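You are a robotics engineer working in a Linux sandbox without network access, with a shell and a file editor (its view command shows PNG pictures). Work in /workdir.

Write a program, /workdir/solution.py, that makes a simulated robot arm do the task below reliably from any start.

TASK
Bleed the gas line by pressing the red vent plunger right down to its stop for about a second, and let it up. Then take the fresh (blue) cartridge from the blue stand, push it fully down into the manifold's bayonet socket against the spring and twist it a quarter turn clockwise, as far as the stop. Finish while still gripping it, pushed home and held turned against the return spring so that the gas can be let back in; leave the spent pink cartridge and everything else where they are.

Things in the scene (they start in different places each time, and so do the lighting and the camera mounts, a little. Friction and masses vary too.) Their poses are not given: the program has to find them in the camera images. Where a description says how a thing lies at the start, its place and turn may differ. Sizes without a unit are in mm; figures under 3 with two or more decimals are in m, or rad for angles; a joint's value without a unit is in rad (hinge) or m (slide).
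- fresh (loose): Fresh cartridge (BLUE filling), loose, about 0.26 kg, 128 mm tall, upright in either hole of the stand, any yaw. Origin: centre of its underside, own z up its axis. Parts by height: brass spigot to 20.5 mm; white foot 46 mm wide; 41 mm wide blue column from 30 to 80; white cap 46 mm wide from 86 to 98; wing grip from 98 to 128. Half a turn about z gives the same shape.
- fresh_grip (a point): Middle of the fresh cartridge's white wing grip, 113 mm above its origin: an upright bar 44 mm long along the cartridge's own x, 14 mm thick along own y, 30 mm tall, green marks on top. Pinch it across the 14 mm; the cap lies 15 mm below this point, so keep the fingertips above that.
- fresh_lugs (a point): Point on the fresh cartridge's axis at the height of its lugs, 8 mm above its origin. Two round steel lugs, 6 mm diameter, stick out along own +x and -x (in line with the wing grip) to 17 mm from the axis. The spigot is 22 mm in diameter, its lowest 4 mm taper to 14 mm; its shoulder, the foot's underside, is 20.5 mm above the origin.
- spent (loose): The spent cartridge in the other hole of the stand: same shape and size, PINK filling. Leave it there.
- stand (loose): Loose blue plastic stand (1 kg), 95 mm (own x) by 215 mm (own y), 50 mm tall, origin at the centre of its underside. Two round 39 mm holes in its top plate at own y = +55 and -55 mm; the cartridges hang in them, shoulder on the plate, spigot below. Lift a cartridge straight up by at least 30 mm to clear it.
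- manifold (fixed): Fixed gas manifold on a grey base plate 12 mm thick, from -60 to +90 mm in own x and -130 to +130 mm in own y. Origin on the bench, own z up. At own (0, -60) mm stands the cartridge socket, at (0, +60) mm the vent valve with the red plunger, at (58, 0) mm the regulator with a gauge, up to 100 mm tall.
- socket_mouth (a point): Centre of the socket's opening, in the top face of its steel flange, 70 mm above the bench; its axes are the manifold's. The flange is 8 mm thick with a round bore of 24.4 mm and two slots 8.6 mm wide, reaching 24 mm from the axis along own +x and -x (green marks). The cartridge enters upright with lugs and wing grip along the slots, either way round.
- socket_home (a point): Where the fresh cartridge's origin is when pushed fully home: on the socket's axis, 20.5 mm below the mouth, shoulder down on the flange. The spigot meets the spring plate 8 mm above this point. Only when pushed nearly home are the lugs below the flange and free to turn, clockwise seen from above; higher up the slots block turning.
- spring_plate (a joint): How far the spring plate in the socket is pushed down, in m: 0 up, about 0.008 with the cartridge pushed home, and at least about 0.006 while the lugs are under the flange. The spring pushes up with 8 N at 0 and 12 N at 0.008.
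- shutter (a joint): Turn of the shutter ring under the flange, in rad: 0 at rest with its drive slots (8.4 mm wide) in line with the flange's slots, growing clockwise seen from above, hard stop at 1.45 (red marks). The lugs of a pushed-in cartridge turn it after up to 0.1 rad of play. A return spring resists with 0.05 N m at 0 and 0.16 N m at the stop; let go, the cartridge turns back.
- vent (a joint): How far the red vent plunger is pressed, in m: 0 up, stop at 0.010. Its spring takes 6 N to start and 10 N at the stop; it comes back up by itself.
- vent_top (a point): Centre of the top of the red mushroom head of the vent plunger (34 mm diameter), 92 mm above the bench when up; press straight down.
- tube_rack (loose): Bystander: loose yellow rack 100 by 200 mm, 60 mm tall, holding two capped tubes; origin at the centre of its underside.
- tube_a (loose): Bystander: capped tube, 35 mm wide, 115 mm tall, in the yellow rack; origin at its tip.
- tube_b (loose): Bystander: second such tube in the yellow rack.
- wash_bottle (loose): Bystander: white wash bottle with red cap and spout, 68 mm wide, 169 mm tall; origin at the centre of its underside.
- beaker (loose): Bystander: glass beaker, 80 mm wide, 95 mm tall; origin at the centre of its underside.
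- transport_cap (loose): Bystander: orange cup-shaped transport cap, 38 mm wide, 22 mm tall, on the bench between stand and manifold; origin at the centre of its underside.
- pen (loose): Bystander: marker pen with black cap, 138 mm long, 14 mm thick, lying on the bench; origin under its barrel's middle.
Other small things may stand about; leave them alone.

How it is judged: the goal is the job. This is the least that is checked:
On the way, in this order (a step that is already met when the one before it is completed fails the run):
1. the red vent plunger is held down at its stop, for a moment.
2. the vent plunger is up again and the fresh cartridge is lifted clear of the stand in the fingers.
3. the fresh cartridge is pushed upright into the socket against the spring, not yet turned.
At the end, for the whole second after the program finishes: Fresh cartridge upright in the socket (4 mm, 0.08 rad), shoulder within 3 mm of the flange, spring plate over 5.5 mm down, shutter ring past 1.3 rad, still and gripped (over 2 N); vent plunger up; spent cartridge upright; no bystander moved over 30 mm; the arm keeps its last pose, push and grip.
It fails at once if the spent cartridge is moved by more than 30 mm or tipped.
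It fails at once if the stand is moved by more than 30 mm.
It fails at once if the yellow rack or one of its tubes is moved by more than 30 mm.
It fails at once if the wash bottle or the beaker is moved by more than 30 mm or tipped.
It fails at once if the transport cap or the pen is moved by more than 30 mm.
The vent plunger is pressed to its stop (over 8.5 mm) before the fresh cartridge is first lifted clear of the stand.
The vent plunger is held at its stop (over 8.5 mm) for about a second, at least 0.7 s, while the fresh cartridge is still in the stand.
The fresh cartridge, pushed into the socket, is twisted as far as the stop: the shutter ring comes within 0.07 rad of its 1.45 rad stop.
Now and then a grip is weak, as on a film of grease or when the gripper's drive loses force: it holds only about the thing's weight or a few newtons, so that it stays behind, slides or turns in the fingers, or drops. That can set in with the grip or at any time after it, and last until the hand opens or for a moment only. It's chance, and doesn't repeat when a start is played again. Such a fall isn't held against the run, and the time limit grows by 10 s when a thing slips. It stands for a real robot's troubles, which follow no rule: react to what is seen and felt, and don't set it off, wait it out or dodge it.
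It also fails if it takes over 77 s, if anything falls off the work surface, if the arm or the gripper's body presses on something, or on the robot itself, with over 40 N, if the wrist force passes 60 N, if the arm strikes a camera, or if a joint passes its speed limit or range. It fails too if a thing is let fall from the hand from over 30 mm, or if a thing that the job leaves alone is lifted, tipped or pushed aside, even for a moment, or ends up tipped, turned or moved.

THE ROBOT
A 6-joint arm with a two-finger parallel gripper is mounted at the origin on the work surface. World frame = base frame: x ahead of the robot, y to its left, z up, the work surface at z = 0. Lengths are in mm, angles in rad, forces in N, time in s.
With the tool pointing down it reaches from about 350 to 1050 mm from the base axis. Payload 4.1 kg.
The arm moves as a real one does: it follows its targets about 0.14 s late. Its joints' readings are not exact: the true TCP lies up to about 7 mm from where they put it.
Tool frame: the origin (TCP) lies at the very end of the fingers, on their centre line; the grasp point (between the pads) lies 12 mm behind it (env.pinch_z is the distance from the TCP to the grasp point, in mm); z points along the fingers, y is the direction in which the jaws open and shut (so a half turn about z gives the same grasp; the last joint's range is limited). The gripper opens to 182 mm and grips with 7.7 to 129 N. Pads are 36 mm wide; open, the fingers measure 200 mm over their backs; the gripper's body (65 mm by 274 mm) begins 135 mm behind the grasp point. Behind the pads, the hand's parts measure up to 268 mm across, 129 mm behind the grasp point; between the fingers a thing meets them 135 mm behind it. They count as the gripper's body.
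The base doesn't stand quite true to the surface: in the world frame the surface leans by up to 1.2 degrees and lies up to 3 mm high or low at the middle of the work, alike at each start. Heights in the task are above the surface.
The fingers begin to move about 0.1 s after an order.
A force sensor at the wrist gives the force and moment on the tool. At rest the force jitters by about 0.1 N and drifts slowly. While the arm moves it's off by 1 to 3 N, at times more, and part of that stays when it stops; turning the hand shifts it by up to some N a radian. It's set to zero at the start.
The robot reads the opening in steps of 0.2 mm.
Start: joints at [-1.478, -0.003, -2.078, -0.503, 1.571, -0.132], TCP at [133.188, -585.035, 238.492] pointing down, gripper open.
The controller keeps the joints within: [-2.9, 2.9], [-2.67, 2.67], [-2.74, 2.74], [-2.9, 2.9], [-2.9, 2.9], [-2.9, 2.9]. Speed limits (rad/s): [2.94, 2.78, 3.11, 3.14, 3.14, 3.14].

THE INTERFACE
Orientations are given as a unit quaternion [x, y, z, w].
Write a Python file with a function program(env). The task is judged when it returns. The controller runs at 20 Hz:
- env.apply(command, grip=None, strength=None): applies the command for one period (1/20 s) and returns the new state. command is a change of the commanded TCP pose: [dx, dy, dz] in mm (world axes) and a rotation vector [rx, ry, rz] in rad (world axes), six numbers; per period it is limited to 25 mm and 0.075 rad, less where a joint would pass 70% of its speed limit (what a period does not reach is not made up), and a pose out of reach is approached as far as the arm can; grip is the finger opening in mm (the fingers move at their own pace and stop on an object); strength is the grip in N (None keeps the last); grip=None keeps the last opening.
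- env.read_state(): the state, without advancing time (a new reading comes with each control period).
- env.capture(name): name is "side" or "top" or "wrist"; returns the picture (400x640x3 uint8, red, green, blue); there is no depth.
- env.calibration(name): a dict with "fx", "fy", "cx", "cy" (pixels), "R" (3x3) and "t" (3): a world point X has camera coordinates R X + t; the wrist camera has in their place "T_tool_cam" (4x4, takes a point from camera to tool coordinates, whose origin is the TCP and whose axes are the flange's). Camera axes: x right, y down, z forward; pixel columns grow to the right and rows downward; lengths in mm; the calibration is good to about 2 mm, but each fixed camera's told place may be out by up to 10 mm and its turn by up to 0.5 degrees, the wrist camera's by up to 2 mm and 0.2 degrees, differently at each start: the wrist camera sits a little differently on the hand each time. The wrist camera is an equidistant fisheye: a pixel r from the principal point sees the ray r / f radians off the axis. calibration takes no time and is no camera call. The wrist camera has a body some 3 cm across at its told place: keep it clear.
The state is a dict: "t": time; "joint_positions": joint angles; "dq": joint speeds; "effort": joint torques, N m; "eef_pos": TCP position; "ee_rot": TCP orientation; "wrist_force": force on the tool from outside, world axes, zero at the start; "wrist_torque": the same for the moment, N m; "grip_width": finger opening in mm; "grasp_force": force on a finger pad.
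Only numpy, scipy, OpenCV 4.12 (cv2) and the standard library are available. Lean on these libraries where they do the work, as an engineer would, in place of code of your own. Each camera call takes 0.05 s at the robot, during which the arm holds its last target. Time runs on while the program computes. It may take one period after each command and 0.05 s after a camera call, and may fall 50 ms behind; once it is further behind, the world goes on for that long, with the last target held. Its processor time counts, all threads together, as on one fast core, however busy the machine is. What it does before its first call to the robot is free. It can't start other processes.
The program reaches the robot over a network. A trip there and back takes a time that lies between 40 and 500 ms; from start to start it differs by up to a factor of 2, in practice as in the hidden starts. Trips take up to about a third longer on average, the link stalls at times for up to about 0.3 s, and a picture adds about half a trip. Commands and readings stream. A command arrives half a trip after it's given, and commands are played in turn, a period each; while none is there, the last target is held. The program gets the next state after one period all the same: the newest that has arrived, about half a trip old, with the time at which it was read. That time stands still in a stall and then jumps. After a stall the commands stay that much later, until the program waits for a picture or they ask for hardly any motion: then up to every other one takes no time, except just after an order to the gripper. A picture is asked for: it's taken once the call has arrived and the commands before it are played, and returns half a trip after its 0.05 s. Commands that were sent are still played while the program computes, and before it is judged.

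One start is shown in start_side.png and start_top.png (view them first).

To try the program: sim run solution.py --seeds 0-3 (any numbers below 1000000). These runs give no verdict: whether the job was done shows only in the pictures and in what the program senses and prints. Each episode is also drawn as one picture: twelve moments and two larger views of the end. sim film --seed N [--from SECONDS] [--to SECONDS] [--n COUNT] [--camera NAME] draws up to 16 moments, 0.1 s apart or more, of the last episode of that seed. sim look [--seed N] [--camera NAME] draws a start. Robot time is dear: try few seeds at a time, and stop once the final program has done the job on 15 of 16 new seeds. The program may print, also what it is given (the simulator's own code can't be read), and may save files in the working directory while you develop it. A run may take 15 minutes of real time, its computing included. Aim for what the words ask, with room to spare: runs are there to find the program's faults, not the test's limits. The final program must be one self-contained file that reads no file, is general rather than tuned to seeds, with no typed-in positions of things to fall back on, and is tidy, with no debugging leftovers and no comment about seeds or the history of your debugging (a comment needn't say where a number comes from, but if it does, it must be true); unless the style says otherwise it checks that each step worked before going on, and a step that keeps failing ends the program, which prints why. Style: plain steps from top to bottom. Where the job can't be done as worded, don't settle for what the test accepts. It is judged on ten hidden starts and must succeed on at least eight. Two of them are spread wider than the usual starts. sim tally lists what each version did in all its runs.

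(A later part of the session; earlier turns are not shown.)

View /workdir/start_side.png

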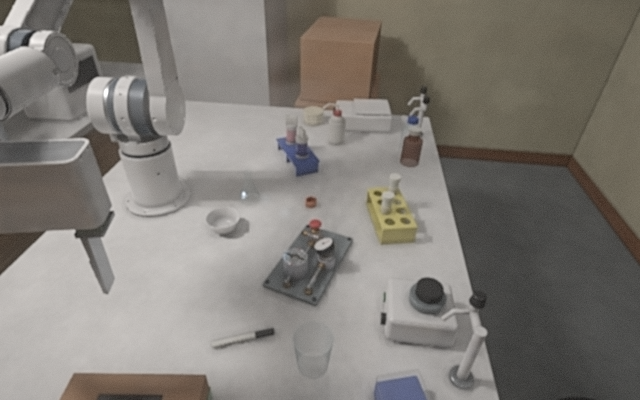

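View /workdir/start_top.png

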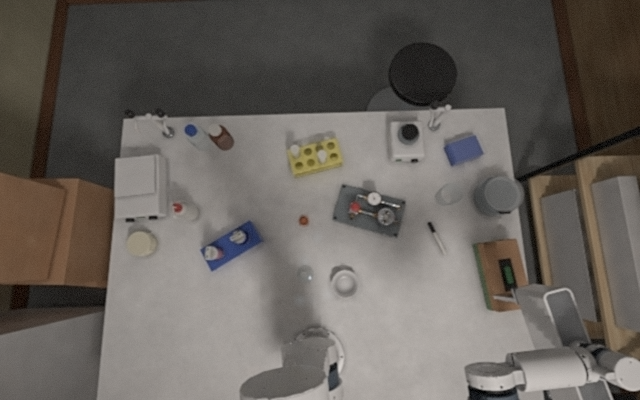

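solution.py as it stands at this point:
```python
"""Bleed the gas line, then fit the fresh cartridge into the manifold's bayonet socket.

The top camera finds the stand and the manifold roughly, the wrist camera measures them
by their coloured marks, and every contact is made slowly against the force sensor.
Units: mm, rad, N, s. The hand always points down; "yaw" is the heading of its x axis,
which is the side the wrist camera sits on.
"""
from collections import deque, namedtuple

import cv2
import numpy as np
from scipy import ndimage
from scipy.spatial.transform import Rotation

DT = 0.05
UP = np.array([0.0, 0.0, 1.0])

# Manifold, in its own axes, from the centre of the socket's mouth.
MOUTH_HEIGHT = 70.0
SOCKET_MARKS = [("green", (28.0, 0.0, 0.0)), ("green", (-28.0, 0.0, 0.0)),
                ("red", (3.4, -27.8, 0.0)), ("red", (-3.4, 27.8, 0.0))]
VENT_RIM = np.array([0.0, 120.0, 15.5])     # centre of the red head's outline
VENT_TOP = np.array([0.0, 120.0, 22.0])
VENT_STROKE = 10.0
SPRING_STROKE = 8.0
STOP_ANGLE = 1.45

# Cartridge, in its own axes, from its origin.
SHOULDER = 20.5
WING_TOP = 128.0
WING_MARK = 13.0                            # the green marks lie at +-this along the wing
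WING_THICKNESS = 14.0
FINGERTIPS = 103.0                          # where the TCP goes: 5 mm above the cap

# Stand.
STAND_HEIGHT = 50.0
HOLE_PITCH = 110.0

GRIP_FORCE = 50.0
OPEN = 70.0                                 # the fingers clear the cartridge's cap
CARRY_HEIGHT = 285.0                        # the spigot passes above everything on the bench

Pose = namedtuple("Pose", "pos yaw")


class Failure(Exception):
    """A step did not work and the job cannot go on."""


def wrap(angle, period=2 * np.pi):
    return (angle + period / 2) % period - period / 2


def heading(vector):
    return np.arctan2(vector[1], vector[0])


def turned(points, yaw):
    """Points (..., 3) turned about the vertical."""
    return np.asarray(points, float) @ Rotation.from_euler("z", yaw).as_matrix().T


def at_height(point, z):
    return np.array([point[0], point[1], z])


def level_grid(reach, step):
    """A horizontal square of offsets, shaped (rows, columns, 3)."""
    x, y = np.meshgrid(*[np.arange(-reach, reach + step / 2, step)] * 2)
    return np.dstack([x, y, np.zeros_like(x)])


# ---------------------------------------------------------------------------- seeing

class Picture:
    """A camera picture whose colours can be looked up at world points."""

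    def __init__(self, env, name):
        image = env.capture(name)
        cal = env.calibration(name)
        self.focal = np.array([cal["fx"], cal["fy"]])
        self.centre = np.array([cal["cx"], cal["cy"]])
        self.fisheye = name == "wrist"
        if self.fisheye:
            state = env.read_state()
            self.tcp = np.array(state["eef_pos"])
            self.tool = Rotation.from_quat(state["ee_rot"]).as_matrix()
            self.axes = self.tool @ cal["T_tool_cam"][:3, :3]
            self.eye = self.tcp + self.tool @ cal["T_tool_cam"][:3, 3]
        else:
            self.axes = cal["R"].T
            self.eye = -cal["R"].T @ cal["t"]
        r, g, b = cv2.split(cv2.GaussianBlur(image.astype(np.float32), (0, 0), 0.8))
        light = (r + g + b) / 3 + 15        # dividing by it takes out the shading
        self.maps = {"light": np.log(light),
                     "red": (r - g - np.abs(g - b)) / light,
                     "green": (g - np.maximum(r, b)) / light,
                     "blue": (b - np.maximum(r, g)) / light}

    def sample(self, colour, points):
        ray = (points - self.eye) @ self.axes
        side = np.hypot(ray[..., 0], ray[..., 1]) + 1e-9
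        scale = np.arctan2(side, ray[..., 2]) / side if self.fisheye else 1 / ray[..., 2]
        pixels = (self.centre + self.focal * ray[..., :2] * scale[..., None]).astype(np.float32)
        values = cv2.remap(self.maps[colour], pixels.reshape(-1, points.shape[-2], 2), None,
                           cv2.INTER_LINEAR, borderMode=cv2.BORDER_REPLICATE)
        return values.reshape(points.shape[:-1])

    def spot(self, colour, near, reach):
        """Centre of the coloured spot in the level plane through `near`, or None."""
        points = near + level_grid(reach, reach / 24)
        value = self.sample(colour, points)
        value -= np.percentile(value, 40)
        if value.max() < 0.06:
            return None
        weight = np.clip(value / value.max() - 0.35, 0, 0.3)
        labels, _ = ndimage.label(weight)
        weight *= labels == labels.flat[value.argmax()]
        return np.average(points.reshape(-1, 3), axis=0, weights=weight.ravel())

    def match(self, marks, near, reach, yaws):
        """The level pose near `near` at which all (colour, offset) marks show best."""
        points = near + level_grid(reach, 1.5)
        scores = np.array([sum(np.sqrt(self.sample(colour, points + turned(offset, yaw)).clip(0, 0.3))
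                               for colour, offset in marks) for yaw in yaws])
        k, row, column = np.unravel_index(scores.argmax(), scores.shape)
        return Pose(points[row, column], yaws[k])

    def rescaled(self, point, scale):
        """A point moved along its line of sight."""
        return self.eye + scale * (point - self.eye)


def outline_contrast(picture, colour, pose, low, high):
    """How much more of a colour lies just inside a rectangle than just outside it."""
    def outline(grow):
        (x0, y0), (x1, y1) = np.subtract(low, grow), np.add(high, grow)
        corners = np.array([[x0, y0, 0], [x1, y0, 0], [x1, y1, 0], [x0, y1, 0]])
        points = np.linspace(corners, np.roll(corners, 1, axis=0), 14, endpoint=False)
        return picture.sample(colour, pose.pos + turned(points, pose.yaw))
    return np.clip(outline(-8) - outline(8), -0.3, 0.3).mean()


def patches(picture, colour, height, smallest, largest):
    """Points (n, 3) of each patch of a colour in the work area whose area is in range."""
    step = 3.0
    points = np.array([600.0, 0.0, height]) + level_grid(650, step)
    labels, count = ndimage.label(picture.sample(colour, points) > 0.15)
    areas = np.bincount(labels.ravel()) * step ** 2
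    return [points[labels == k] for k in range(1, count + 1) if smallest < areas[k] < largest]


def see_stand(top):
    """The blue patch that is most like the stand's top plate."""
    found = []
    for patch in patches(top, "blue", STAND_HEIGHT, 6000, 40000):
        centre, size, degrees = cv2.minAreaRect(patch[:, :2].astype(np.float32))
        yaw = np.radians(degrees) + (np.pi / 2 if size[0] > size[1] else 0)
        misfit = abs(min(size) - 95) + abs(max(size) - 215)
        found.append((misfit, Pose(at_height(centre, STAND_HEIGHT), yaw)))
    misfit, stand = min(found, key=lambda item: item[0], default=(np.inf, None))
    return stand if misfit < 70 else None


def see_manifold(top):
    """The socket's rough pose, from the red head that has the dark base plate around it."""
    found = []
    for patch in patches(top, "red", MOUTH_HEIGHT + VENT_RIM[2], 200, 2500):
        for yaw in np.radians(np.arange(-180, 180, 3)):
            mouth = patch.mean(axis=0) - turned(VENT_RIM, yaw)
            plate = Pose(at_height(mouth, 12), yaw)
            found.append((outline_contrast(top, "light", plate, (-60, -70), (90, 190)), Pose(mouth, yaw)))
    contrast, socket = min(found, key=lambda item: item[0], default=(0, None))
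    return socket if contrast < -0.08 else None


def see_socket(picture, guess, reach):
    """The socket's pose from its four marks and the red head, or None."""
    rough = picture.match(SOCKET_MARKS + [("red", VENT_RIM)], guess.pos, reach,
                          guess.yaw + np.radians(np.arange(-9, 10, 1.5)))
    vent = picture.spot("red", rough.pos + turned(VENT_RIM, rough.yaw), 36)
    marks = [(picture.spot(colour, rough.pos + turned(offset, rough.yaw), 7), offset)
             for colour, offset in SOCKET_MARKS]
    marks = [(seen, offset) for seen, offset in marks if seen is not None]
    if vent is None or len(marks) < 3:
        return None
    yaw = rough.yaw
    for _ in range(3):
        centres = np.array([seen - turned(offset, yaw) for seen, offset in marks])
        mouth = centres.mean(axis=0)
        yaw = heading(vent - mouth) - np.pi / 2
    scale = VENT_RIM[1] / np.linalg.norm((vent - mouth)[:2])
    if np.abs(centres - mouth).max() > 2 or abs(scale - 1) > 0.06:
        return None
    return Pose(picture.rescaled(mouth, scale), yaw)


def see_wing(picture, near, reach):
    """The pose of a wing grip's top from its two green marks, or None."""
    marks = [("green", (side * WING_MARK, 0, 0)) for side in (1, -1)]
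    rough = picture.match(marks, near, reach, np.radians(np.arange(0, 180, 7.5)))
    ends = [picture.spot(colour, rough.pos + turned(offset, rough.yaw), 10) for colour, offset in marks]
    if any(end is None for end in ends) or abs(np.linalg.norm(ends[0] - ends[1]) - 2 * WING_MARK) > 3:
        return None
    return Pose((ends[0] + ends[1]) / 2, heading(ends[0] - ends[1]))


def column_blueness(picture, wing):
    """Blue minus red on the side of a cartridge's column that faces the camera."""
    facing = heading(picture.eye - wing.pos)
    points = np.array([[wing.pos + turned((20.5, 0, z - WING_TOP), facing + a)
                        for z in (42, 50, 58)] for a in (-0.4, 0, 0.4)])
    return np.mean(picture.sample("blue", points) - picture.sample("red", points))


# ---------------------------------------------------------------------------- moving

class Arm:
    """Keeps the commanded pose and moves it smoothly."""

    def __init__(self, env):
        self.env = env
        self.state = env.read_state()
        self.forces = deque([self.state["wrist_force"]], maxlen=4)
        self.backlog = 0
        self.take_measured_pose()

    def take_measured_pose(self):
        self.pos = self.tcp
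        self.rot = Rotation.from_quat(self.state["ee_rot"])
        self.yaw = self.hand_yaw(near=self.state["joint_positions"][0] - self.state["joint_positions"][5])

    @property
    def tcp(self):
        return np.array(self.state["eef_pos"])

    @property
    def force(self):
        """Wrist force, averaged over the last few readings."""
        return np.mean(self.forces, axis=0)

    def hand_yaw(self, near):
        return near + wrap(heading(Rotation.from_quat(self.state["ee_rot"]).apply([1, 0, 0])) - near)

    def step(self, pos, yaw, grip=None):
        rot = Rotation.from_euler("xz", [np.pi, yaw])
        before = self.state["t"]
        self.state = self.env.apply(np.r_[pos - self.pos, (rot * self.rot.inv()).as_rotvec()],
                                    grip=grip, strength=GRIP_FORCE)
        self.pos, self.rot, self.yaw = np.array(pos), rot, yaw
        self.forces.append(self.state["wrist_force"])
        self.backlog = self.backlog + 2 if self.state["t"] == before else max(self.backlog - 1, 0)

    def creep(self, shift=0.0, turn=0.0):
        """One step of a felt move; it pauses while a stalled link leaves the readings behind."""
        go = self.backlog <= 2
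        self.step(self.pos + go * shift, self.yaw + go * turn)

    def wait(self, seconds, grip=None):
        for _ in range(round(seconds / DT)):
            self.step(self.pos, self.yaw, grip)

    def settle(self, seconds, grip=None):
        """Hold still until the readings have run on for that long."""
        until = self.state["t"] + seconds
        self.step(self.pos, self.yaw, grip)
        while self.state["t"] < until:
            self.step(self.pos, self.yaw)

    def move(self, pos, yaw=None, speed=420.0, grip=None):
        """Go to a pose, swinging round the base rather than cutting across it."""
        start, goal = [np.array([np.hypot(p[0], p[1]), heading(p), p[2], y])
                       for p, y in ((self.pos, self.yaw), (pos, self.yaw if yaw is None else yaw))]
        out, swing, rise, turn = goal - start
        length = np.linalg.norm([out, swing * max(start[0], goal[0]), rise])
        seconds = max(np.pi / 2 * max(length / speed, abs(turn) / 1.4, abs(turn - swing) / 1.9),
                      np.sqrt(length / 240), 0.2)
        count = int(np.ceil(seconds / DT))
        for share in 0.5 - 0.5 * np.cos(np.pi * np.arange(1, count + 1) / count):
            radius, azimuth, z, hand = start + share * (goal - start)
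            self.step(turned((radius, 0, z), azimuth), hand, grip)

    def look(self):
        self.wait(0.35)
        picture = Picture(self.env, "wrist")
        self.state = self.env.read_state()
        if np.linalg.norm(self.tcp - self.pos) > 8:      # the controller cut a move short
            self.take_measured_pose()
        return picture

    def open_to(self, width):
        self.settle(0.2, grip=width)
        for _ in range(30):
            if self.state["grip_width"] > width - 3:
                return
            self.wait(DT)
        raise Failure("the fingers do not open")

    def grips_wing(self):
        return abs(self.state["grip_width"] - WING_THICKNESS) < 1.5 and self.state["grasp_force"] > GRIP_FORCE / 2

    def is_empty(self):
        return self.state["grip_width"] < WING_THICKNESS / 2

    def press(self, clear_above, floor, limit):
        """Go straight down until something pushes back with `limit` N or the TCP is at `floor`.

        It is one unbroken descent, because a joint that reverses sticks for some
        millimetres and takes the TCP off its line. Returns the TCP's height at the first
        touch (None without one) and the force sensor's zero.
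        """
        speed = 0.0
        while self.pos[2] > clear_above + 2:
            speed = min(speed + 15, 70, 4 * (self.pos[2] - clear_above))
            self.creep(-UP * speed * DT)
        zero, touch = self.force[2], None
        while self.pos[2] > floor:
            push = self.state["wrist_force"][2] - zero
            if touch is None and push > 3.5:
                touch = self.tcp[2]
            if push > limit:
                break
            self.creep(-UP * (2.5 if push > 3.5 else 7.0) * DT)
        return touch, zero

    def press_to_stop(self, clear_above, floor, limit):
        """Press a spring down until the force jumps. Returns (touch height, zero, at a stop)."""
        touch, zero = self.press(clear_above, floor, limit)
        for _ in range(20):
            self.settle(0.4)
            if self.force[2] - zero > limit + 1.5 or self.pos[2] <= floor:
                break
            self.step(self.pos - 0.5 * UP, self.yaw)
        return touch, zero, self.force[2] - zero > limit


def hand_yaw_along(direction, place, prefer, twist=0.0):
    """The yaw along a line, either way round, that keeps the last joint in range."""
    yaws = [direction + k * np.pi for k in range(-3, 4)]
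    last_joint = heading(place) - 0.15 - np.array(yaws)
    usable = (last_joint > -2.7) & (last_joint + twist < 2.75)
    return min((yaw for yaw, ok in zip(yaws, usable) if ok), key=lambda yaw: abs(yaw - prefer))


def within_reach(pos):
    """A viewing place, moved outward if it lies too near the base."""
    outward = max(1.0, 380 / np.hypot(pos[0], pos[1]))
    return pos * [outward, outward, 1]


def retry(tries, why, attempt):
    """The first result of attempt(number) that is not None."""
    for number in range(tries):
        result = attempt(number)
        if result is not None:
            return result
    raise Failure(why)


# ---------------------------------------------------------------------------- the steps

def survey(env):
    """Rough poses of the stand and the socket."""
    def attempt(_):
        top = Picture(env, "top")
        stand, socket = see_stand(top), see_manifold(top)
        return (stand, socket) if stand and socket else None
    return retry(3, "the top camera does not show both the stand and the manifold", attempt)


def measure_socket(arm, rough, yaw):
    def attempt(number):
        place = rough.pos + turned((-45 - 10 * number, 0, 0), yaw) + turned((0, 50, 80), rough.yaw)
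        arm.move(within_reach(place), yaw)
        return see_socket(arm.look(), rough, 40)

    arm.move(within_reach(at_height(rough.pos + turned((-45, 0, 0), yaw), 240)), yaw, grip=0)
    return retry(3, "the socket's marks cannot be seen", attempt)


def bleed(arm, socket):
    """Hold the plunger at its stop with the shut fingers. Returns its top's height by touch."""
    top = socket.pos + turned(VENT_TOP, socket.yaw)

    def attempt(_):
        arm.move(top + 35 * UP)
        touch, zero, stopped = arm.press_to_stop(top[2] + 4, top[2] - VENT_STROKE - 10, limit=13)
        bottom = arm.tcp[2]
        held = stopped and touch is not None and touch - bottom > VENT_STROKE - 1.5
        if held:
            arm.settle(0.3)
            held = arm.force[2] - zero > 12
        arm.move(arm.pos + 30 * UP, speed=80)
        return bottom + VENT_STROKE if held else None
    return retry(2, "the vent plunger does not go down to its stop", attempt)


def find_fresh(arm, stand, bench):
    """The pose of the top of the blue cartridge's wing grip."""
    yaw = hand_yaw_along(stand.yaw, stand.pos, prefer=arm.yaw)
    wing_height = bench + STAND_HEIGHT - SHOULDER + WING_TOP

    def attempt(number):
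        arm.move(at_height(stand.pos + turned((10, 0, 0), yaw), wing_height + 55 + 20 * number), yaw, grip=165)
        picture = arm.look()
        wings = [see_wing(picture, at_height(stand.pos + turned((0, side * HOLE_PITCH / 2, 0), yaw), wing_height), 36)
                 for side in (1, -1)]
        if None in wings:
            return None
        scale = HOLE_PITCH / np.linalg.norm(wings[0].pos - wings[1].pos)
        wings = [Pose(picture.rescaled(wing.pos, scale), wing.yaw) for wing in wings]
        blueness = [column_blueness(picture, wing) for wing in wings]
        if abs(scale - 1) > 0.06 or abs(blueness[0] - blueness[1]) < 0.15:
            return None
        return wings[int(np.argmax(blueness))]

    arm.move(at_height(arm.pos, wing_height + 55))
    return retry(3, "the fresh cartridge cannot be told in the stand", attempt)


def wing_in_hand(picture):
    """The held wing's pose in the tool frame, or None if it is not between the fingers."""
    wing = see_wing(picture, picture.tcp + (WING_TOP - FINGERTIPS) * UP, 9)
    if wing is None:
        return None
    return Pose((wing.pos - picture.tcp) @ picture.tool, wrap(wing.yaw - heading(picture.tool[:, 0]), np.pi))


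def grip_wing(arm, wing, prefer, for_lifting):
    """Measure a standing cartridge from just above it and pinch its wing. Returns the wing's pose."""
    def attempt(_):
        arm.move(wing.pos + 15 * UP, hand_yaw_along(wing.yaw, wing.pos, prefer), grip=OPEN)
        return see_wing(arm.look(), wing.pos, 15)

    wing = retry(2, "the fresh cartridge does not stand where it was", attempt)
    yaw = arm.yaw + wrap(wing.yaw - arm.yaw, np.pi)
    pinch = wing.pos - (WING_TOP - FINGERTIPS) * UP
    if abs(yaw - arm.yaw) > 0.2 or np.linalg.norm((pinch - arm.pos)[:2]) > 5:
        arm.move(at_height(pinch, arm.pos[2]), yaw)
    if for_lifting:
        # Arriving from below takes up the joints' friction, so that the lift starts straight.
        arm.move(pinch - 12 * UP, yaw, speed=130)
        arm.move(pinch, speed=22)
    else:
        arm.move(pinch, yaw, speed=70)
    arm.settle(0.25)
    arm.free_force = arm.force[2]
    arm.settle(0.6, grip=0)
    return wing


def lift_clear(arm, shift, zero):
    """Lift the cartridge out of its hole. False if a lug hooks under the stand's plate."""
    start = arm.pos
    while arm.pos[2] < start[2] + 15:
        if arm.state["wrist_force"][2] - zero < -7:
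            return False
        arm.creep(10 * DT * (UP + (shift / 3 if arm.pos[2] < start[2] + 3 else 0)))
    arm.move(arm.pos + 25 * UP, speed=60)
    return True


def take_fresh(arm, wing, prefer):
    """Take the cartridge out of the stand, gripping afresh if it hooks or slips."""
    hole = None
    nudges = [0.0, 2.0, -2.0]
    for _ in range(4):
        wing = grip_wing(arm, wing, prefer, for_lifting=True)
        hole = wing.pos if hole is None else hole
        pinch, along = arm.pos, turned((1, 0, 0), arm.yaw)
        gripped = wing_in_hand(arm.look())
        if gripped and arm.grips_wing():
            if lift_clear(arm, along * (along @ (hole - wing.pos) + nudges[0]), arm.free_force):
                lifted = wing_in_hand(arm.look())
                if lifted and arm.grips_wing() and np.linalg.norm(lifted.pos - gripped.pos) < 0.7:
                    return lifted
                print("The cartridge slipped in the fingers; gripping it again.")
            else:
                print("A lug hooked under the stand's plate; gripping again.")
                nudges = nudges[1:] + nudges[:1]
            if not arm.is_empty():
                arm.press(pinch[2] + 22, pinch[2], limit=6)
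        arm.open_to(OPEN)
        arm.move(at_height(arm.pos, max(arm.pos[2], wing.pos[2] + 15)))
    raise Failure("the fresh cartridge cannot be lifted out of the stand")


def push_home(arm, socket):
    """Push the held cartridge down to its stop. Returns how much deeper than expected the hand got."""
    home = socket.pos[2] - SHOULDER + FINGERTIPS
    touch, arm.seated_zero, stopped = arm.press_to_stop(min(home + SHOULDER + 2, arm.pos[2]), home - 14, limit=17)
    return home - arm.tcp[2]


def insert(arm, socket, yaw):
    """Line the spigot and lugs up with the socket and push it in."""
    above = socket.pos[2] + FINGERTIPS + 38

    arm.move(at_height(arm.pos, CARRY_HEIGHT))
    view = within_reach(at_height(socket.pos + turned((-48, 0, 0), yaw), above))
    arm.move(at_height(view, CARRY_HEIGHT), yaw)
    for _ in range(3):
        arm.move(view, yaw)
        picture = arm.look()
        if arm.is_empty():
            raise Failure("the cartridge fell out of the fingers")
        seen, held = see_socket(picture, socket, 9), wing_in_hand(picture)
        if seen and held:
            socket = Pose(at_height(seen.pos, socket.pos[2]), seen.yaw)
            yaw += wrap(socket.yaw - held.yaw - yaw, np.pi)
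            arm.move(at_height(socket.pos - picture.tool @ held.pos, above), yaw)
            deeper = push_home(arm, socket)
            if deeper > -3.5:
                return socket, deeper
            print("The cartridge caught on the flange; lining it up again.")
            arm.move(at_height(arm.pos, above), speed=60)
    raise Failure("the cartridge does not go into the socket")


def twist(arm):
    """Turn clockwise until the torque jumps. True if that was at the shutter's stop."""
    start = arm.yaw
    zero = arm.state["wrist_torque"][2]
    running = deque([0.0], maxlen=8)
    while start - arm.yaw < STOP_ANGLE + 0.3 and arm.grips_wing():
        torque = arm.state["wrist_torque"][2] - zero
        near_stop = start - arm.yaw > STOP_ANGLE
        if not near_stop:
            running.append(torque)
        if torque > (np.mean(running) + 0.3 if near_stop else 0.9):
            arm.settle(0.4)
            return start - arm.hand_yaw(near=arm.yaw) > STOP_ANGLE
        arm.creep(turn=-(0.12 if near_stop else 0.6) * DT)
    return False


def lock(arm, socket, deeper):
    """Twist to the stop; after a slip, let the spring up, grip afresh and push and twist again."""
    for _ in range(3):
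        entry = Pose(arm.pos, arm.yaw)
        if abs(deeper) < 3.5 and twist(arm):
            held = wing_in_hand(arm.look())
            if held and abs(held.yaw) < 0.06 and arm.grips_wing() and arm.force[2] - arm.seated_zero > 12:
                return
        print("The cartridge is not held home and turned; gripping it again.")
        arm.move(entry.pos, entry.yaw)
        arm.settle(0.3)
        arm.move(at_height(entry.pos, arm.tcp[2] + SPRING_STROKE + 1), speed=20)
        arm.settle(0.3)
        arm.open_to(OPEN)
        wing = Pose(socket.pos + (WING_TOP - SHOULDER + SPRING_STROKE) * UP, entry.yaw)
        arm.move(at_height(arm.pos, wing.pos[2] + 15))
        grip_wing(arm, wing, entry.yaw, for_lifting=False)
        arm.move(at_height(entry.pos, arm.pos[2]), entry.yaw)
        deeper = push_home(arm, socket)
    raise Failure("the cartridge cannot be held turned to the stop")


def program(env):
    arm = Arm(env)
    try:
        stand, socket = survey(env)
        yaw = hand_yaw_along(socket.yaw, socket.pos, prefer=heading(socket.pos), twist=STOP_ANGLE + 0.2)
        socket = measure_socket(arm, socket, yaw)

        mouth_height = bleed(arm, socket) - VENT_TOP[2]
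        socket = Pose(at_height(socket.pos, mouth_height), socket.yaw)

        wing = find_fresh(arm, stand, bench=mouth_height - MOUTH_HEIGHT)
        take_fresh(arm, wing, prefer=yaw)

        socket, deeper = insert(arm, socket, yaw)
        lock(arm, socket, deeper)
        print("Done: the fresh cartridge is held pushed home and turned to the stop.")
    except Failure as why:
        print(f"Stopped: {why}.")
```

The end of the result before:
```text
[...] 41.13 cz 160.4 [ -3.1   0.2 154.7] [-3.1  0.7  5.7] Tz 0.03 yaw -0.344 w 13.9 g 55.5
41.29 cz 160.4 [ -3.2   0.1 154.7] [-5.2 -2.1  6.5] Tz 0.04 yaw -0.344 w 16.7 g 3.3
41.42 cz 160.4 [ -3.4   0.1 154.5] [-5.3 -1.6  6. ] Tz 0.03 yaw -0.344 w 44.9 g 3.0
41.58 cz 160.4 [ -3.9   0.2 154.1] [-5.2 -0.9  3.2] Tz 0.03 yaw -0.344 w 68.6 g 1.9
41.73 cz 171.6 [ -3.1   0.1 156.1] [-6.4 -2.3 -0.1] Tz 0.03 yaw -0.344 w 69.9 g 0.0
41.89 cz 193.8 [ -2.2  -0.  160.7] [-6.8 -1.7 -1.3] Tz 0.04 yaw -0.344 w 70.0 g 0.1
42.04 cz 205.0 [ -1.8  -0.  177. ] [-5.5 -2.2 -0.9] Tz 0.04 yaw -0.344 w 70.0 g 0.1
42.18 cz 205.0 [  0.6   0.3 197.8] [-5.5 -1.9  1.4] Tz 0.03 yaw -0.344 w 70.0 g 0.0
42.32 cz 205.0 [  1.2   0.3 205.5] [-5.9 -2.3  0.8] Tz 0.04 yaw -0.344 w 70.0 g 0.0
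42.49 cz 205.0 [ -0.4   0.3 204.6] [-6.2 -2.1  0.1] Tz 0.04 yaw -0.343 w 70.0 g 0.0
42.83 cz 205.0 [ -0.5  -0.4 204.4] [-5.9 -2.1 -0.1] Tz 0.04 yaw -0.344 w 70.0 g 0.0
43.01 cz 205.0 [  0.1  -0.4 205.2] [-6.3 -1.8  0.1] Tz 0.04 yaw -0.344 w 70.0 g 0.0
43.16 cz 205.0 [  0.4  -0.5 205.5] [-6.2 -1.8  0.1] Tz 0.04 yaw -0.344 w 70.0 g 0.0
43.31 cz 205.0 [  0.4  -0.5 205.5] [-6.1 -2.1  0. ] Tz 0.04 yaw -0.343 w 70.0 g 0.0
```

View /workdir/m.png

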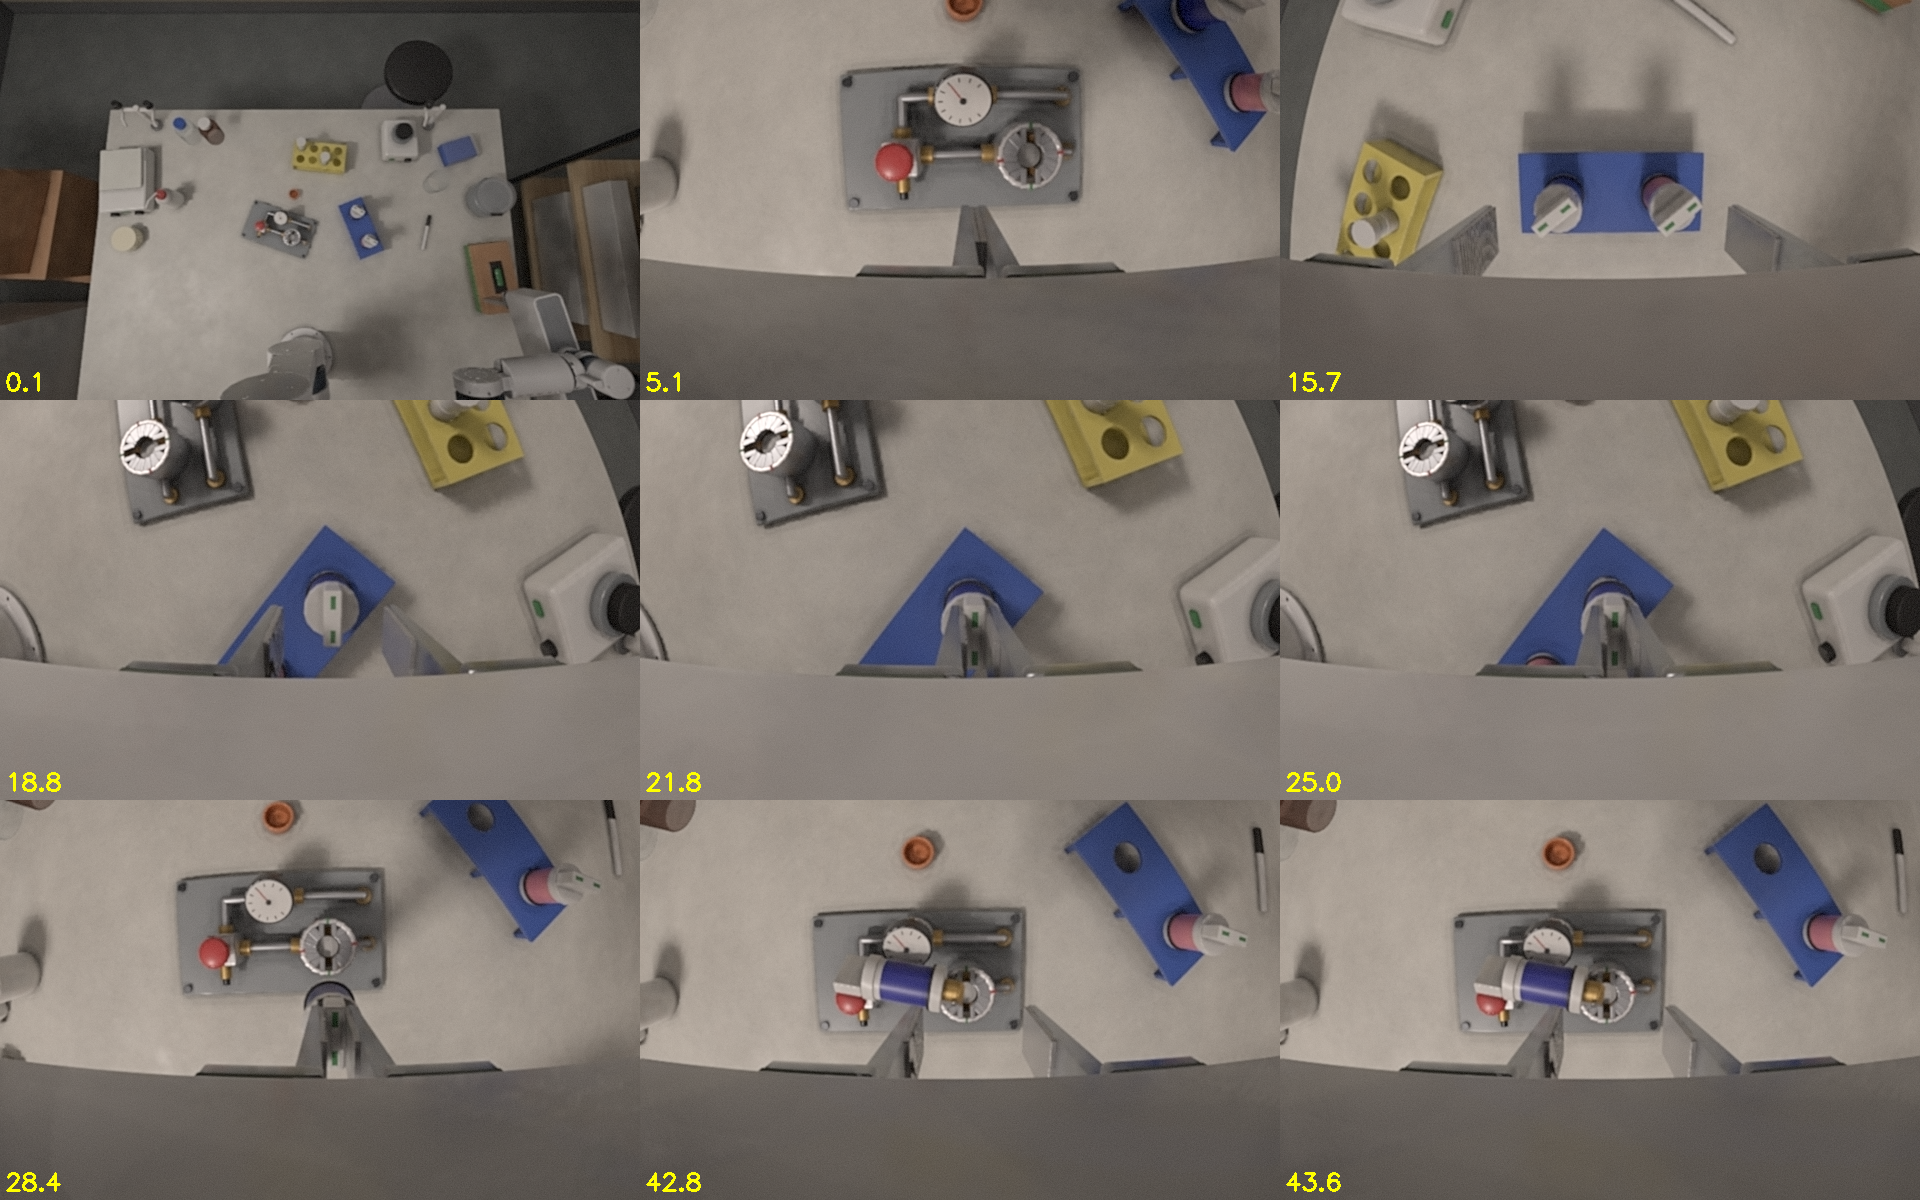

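```bash
cd /workdir; python3 - <<'E'
s=open('solution.py').read()
def rep(a,b):
    global s
    assert s.count(a)==1,a
    s=s.replace(a,b)
rep("def __init__(self, env, name):\n        image","def __init__(self, env, name, height_error=0.0):\n        image")
rep('self.tool @ cal["T_tool_cam"][:3, 3]\n','self.tool @ cal["T_tool_cam"][:3, 3] - height_error * UP\n')
rep('Picture(self.env, "wrist")','Picture(self.env, "wrist", self.sight_error)')
rep("        self.backlog = 0\n","        self.backlog = 0\n        self.sight_error = 0.0      # how much too high the wrist camera sees things\n")
rep("self.creep(-UP * (2.5 if push > 3.5 else 7.0) * DT)","self.creep(-UP * np.clip(0.7 * (limit - push) - 1, 1.2, 7.0) * DT)")
rep("limit=13)","limit=12.5)"); rep("limit=17)","limit=16.5)"); rep("- zero > 12\n","- zero > 11.5\n")
rep("arm.press(pinch[2] + 22, pinch[2], limit=6)","arm.press(pinch[2] + 22, pinch[2], limit=10)")
rep("        socket = Pose(at_height(socket.pos, mouth_height)","        arm.sight_error = socket.pos[2] - mouth_height\n        socket = Pose(at_height(socket.pos, mouth_height)")
rep("if deeper > -3.5:","if deeper > -4.5:")
a=s.index("        arm.move(entry.pos, entry.yaw)\n"); b=s.index("        deeper = push_home(arm, socket)\n    raise")
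s=s[:a]+'''        arm.move(entry.pos, entry.yaw)
        rest = socket.pos[2] - SHOULDER + SPRING_STROKE + FINGERTIPS
        while arm.state["wrist_force"][2] - arm.seated_zero > 4 and arm.tcp[2] < rest + 2:
            arm.creep(10 * DT * UP)
        arm.open_to(WING_THICKNESS + 8)
        arm.move(at_height(entry.pos, rest + 14), speed=60)
        arm.move(at_height(entry.pos, rest), speed=25)
        arm.settle(0.4)
        arm.settle(0.5, grip=0)
'''+s[b:]
rep("abs(deeper) < 3.5 and","deeper < 2.5 and")
open('solution.py','w').write(s)
E
cat solution.py tail.py > dev.py; time sim run dev.py --seeds 4-11 | grep -v -e blueness -e drawn
```

```text
seed 4: ran (44.72 s, 0.22 s of it while the program computed)
  peaks (forces smoothed over 0.04 s; joint_speed as a share of its limit): {'wrist_N': 48.46, 'joint_speed': 0.26}
  printed:
      0.3 survey -> (Pose([ 565.73 -337.41   50.  ], 2.246), Pose([520.24 243.08  70.  ], -0.314))
      5.7 see_socket -> Pose([532.69 244.02  76.82], -0.289)
     14.0 press_to_stop -> (98.91, -0.36, True) F [-7.2 -5.7 17. ] z 88.8 Tz 0.06 w 0.5
     15.0 bleed -> 98.81 F [7.  0.5 5.3] z 98.3 Tz 0.03 w 0.5
     19.0 find_fresh -> Pose([ 536.66 -384.75  158.32], 1.835) F [ 1.2 -1.   0.4] z 220.0 Tz 0.01 w 165.0
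     22.6 grip_wing -> Pose([ 536.4  -384.98  158.32], 1.829) F [-0.1 -0.3 -2. ] z 134.0 Tz -0.00 w 13.9
     23.2 wing_in_hand -> Pose([ -0.92   0.34 -25.  ], 0.004)
     25.4 lift_clear -> True F [-0.   0.4 -2.3] z 166.6 Tz 0.00 w 13.9
     26.0 wing_in_hand -> Pose([ -0.83   0.35 -25.  ], 0.004)
     30.6 see_socket -> Pose([531.99 242.57  76.45], -0.290)
     30.6 wing_in_hand -> Pose([ -0.8    0.37 -25.  ], 0.004)
     38.6 press_to_stop -> (166.56, -2.86, True) F [-7.8 -3.7 19.5] z 158.7 Tz 0.07 w 13.9
     38.6 push_home -> 0.57 F [-7.8 -3.7 19.5] z 158.7 Tz 0.07 w 13.9
     42.8 twist -> True F [-14.7  -1.7  42.2] z 159.0 Tz 1.03 w 14.2
     43.3 wing_in_hand -> Pose([ -1.    -0.13 -25.  ], 0.017)
    Done: the fresh cartridge is held pushed home and turned to the stop.
    data/r_1799224909921.pkl
seed 5: ran (40.82 s, 0.1 s of it while the program computed)
  peaks (forces smoothed over 0.04 s; joint_speed as a share of its limit): {'wrist_N': 38.28, 'joint_speed': 0.4}
  printed:
      0.1 survey -> (Pose([602.9  207.94  50.  ], 2.409), Pose([ 431.36 -188.62   70.  ], -0.157))
      3.6 see_socket -> Pose([ 436.36 -194.85   71.98], -0.153)
     12.4 press_to_stop -> (93.79, -0.96, True) F [-13.2   2.7  21. ] z 83.8 Tz 0.15 w 0.5
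     13.3 bleed -> 93.77 F [-1.6 -2.8 -0.2] z 96.1 Tz 0.10 w 0.5
     15.9 find_fresh -> Pose([645.65 251.41 163.34], 2.009) F [-1.1 -1.2  0.1] z 215.2 Tz 0.05 w 165.0
     19.4 grip_wing -> Pose([644.9  251.75 163.34], 2.003) F [-1.1 -0.7  0.8] z 139.1 Tz 0.00 w 13.9
     20.0 wing_in_hand -> Pose([  0.     0.94 -25.  ], -0.004)
     22.2 lift_clear -> True F [ 0.1 -0.1 -2.8] z 171.2 Tz -0.00 w 13.9
     22.8 wing_in_hand -> Pose([  0.03   0.94 -25.  ], -0.005)
     26.9 see_socket -> Pose([ 435.51 -195.09   71.13], -0.154)
     26.9 wing_in_hand -> Pose([  0.04   0.8  -25.  ], -0.001)
     34.5 press_to_stop -> (161.73, -3.19, True) F [-10.5   4.5  18.8] z 153.9 Tz 0.12 w 13.9
     34.5 push_home -> 0.35 F [-10.5   4.5  18.8] z 153.9 Tz 0.12 w 13.9
     38.9 twist -> True F [-13.    5.2  31.9] z 154.0 Tz 0.97 w 14.0
     39.5 wing_in_hand -> Pose([-2.0e-02  6.0e-01 -2.5e+01], 0.009)
    Done: the fresh cartridge is held pushed home and turned to the stop.
    data/r_1799224892524.pkl
seed 6: ran (42.48 s, 0.12 s of it while the program computed)
  peaks (forces smoothed over 0.04 s; joint_speed as a share of its limit): {'wrist_N': 34.07, 'joint_speed': 0.24}
  printed:
      0.3 survey -> (Pose([ 601.84 -146.12   50.  ], 3.000), Pose([402.85  91.38  70.  ], -0.105))
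      5.2 see_socket -> Pose([415.01  91.52  78.24], -0.082)
     14.5 press_to_stop -> (96.20, -0.55, True) F [-12.9 -10.   18.4] z 86.1 Tz -0.07 w 0.5
     15.4 bleed -> 96.05 F [-0.1  0.1  5.1] z 95.0 Tz -0.11 w 0.5
     18.4 find_fresh -> Pose([ 598.96 -203.05  159.02], 3.049) F [-4.8 -0.7 -0.3] z 216.6 Tz -0.09 w 165.0
     22.0 grip_wing -> Pose([ 598.41 -203.26  159.02], 3.051) F [-4.2 -1.1 -2.2] z 134.6 Tz -0.09 w 13.9
     22.5 wing_in_hand -> Pose([  0.54   0.74 -25.  ], 0.002)
     24.7 lift_clear -> True F [-4.9 -0.9 -2.9] z 169.5 Tz -0.09 w 13.9
     25.2 wing_in_hand -> Pose([  0.53   0.73 -25.  ], 0.002)
     28.7 see_socket -> Pose([413.42  89.9   72.9 ], -0.082)
     28.7 wing_in_hand -> Pose([  0.54   0.8  -25.  ], -0.000)
     36.2 press_to_stop -> (163.43, -3.72, True) F [-14.6   1.7  18.9] z 155.6 Tz -0.10 w 13.9
     36.2 push_home -> 0.99 F [-14.6   1.7  18.9] z 155.6 Tz -0.10 w 13.9
     40.6 twist -> True F [-11.6   2.2  30.3] z 155.7 Tz 0.88 w 13.9
     41.1 wing_in_hand -> Pose([  0.55   0.66 -25.  ], 0.006)
    Done: the fresh cartridge is held pushed home and turned to the stop.
    data/r_1799224897239.pkl
seed 7: ran (53.12 s, 0.2 s of it while the program computed)
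  peaks (forces smoothed over 0.04 s; joint_speed as a share of its limit): {'wrist_N': 36.12, 'joint_speed': 0.46}
  printed:
      0.2 survey -> (Pose([524.2  142.94  50.  ], 2.473), Pose([ 433.64 -344.29   70.  ], -0.209))
      2.9 see_socket -> Pose([ 437.33 -347.55   72.77], -0.189)
     11.6 press_to_stop -> (93.03, -0.54, True) F [-11.1   8.3  18.5] z 82.9 Tz 0.07 w 0.5
     12.7 bleed -> 92.86 F [-2.4  2.   0.1] z 95.8 Tz 0.03 w 0.5
     15.4 find_fresh -> Pose([498.92 100.86 161.49], 0.935) F [-1.3  1.1  0. ] z 213.9 Tz 0.01 w 165.0
     20.2 grip_wing -> Pose([498.1  100.17 161.49], 0.931) F [-4.5 -0.5 -0.1] z 137.2 Tz 0.06 w 13.9
     20.7 wing_in_hand -> Pose([  2.08  -0.2  -25.  ], 0.004)
     23.0 lift_clear -> True F [-4.7 -0.8 -2.9] z 171.2 Tz 0.05 w 13.9
     23.5 wing_in_hand -> Pose([  2.13  -0.2  -25.  ], 0.004)
     27.1 see_socket -> Pose([ 435.78 -347.01   68.48], -0.182)
     27.1 wing_in_hand -> Pose([  2.13  -0.27 -24.99], 0.005)
     34.2 press_to_stop -> (161.55, -3.27, True) F [-6.3  9.2 17.7] z 153.6 Tz 0.03 w 13.9
     34.2 push_home -> -0.27 F [-6.3  9.2 17.7] z 153.6 Tz 0.03 w 13.9
     38.3 twist -> True F [4.7 4.1 8.4] z 153.7 Tz 0.80 w 13.9
     38.8 wing_in_hand -> Pose([  2.15  -0.28 -25.  ], 0.006)
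    The cartridge is not held home and turned; gripping it again.
     47.1 press_to_stop -> (162.06, 0.37, True) F [-8.7  9.8 26.4] z 154.3 Tz 0.02 w 13.9
     47.1 push_home -> -0.93 F [-8.7  9.8 26.4] z 154.3 Tz 0.02 w 13.9
     51.2 twist -> True F [ 4.8  9.4 22.7] z 154.4 Tz 0.89 w 13.9
     51.7 wing_in_hand -> Pose([  2.16  -0.25 -24.99], 0.006)
    Done: the fresh cartridge is held pushed home and turned to the stop.
    data/r_1799224945701.pkl
seed 8: ran (56.61 s, 0.17 s of it while the program computed)
  peaks (forces smoothed over 0.04 s; joint_speed as a share of its limit): {'wrist_N': 33.96, 'joint_speed': 0.56}
  printed:
      0.3 survey -> (Pose([ 534.31 -232.54   50.  ], 0.308), Pose([545.17 134.81  70.  ], 0.209))
      5.2 see_socket -> Pose([545.94 136.36  77.9 ], 0.208)
     13.8 press_to_stop -> (97.47, -0.26, True) F [-3.3 -1.4 17. ] z 87.3 Tz -0.05 w 0.5
     14.7 bleed -> 97.30 F [7.  1.1 0.2] z 99.7 Tz -0.08 w 0.5
     17.9 find_fresh -> Pose([ 552.26 -287.45  158.07], 1.476) F [ 7.4  2.1 -0.3] z 218.5 Tz -0.07 w 165.0
     22.1 grip_wing -> Pose([ 552.75 -287.48  158.07], 1.483) F [ 6.6  7.2 -1.1] z 133.7 Tz 0.00 w 13.9
     22.6 wing_in_hand -> Pose([  1.49  -0.5  -25.  ], -0.009)
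     24.9 lift_clear -> True F [ 6.5  7.5 -2.1] z 169.0 Tz 0.00 w 13.9
     25.4 wing_in_hand -> Pose([  1.48  -0.5  -25.  ], -0.009)
     28.8 see_socket -> Pose([545.49 134.54  74.9 ], 0.205)
     28.8 wing_in_hand -> Pose([  1.46  -0.3  -25.  ], -0.000)
     37.1 press_to_stop -> (173.20, -2.65, True) F [-5.   8.1 17.9] z 157.2 Tz -0.07 w 13.9
     37.1 push_home -> 0.60 F [-5.   8.1 17.9] z 157.2 Tz -0.07 w 13.9
     41.2 twist -> True F [-2.3  7.9  9. ] z 157.2 Tz 0.80 w 13.9
     41.7 wing_in_hand -> Pose([  1.51  -0.27 -25.  ], 0.001)
    The cartridge is not held home and turned; gripping it again.
     50.4 press_to_stop -> (166.56, -1.17, True) F [ 0.   4.  21.9] z 158.7 Tz -0.11 w 13.9
     50.4 push_home -> -0.87 F [ 0.   4.  21.9] z 158.7 Tz -0.11 w 13.9
     54.7 twist -> True F [-14.2  -0.4  30.6] z 158.8 Tz 0.89 w 13.9
     55.3 wing_in_hand -> Pose([ -1.39  -0.4  -25.  ], -0.002)
    Done: the fresh cartridge is held pushed home and turned to the stop.
    data/r_1799225136596.pkl
seed 9: ran (54.29 s, 0.11 s of it while the program computed)
  peaks (forces smoothed over 0.04 s; joint_speed as a share of its limit): {'wrist_N': 30.0, 'joint_speed': 0.43}
  printed:
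      0.2 survey -> (Pose([463. 274.  50.], 1.571), Pose([ 446.78 -371.71   70.  ], 0.157))
      3.2 see_socket -> Pose([ 442.52 -379.63   71.42], 0.196)
     11.1 press_to_stop -> (92.45, -0.33, True) F [-10.5  12.1  19.8] z 82.3 Tz -0.00 w 0.5
     12.0 bleed -> 92.34 F [-2.5  3.3 -0.3] z 96.9 Tz -0.03 w 0.5
     15.5 find_fresh -> Pose([398.87 274.12 163.49], 1.585) F [-5.   1.9 -0.3] z 213.4 Tz -0.10 w 165.0
     19.0 grip_wing -> Pose([397.97 274.31 163.49], 1.587) F [-5.4  1.8  3.7] z 139.2 Tz -0.09 w 13.9
     19.5 wing_in_hand -> Pose([  1.17   0.98 -25.  ], -0.001)
     21.7 lift_clear -> True F [-5.1  1.6 -3.3] z 169.0 Tz -0.10 w 13.9
     22.2 wing_in_hand -> Pose([  1.17   1.   -25.  ], 0.002)
     26.9 see_socket -> Pose([ 442.08 -380.74   69.72], 0.193)
     26.9 wing_in_hand -> Pose([  1.18   1.04 -25.  ], -0.001)
     35.4 press_to_stop -> (171.04, -3.47, True) F [-7.6 16.6 15.9] z 154.7 Tz -0.00 w 13.9
     35.4 push_home -> -1.90 F [-7.6 16.6 15.9] z 154.7 Tz -0.00 w 13.9
     39.6 twist -> True F [-3.7  8.6  7.9] z 154.9 Tz 0.85 w 13.9
     40.1 wing_in_hand -> Pose([  1.07   1.14 -25.  ], 0.005)
    The cartridge is not held home and turned; gripping it again.
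     48.4 press_to_stop -> (161.58, -0.03, True) F [-6.2 12.9 23.1] z 153.9 Tz -0.06 w 13.9
     48.4 push_home -> -1.04 F [-6.2 12.9 23.1] z 153.9 Tz -0.06 w 13.9
     52.5 twist -> True F [-4.6  9.4 17.4] z 153.8 Tz 0.83 w 13.9
     53.0 wing_in_hand -> Pose([  0.49   1.2  -25.  ], 0.007)
    Done: the fresh cartridge is held pushed home and turned to the stop.
    data/r_1799225126568.pkl
seed 10: ran (43.33 s, 0.1 s of it while the program computed)
  peaks (forces smoothed over 0.04 s; joint_speed as a share of its limit): {'wrist_N': 20.95, 'joint_speed': 0.43}
  printed:
      0.2 survey -> (Pose([ 446.68 -184.96   50.  ], 0.205), Pose([595.22 228.72  70.  ], -0.262))
      5.5 see_socket -> Pose([599.93 228.44  77.66], -0.241)
     12.9 press_to_stop -> (99.18, 0.37, True) F [-10.1  -5.7  16.5] z 89.2 Tz 0.10 w 0.5
     13.8 bleed -> 99.23 F [ 1.9 -1.4  1.2] z 99.9 Tz 0.06 w 0.5
     17.6 find_fresh -> Pose([ 459.08 -244.16  158.42], 0.698) F [ 1.5 -2.6 -0.4] z 220.5 Tz 0.09 w 165.0
     21.2 grip_wing -> Pose([ 459.   -244.53  158.42], 0.694) F [ 2.  -2.5 -0.9] z 134.1 Tz 0.08 w 13.9
     21.8 wing_in_hand -> Pose([  1.17  -1.24 -25.  ], 0.007)
     24.0 lift_clear -> True F [ 2.5 -2.1 -2.6] z 167.6 Tz 0.09 w 13.9
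     24.6 wing_in_hand -> Pose([  1.19  -1.24 -25.  ], 0.008)
     28.5 see_socket -> Pose([599.53 226.63  76.16], -0.241)
     28.5 wing_in_hand -> Pose([  1.15  -1.29 -25.  ], 0.008)
     37.3 press_to_stop -> (175.98, -3.19, True) F [-8.9  5.2 16.7] z 159.4 Tz 0.06 w 13.9
     37.3 push_home -> 0.33 F [-8.9  5.2 16.7] z 159.4 Tz 0.06 w 13.9
     41.4 twist -> True F [-0.6  7.8 10.2] z 159.6 Tz 0.84 w 13.9
     42.0 wing_in_hand -> Pose([  1.1  -1.2 -25. ], 0.008)
    Done: the fresh cartridge is held pushed home and turned to the stop.
    data/r_1799225087849.pkl
seed 11: ran (43.69 s, 0.17 s of it while the program computed)
  peaks (forces smoothed over 0.04 s; joint_speed as a share of its limit): {'wrist_N': 21.94, 'joint_speed': 0.46}
  printed:
      0.3 survey -> (Pose([ 508.97 -299.16   50.  ], 2.976), Pose([515.16 187.79  70.  ], -0.314))
      5.6 see_socket -> Pose([529.74 187.06  77.56], -0.326)
     13.7 press_to_stop -> (98.29, -0.01, True) F [-9.5 -3.2 18.4] z 88.2 Tz 0.04 w 0.5
     14.6 bleed -> 98.20 F [6.9 2.3 5.4] z 97.4 Tz 0.01 w 0.5
     18.4 find_fresh -> Pose([ 509.88 -362.45  157.82], 0.843) F [ 2.   0.7 -0. ] z 219.5 Tz 0.01 w 165.0
     22.6 grip_wing -> Pose([ 511.64 -362.5   157.82], 0.826) F [ 2.1  2.6 -2.5] z 133.4 Tz -0.01 w 13.9
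     23.2 wing_in_hand -> Pose([  0.51   1.02 -25.  ], -0.002)
     25.4 lift_clear -> True F [ 1.2  2.1 -3. ] z 166.6 Tz -0.01 w 13.9
     26.0 wing_in_hand -> Pose([  0.5    1.02 -25.  ], -0.002)
     30.2 see_socket -> Pose([528.42 185.34  74.12], -0.325)
     30.2 wing_in_hand -> Pose([  0.7   1.1 -25. ], 0.004)
     37.6 press_to_stop -> (165.46, -3.55, True) F [-6.6 -1.8 20.3] z 157.7 Tz 0.00 w 13.9
     37.6 push_home -> 1.04 F [-6.6 -1.8 20.3] z 157.7 Tz 0.00 w 13.9
     41.8 twist -> True F [-5.7  1.9 14.5] z 157.6 Tz 0.98 w 13.9
     42.3 wing_in_hand -> Pose([  0.44   1.09 -25.01], 0.005)
    Done: the fresh cartridge is held pushed home and turned to the stop.
    data/r_1799225125598.pkl
8 run

real	7m10.561s
user	0m0.086s
sys	0m0.020s
```

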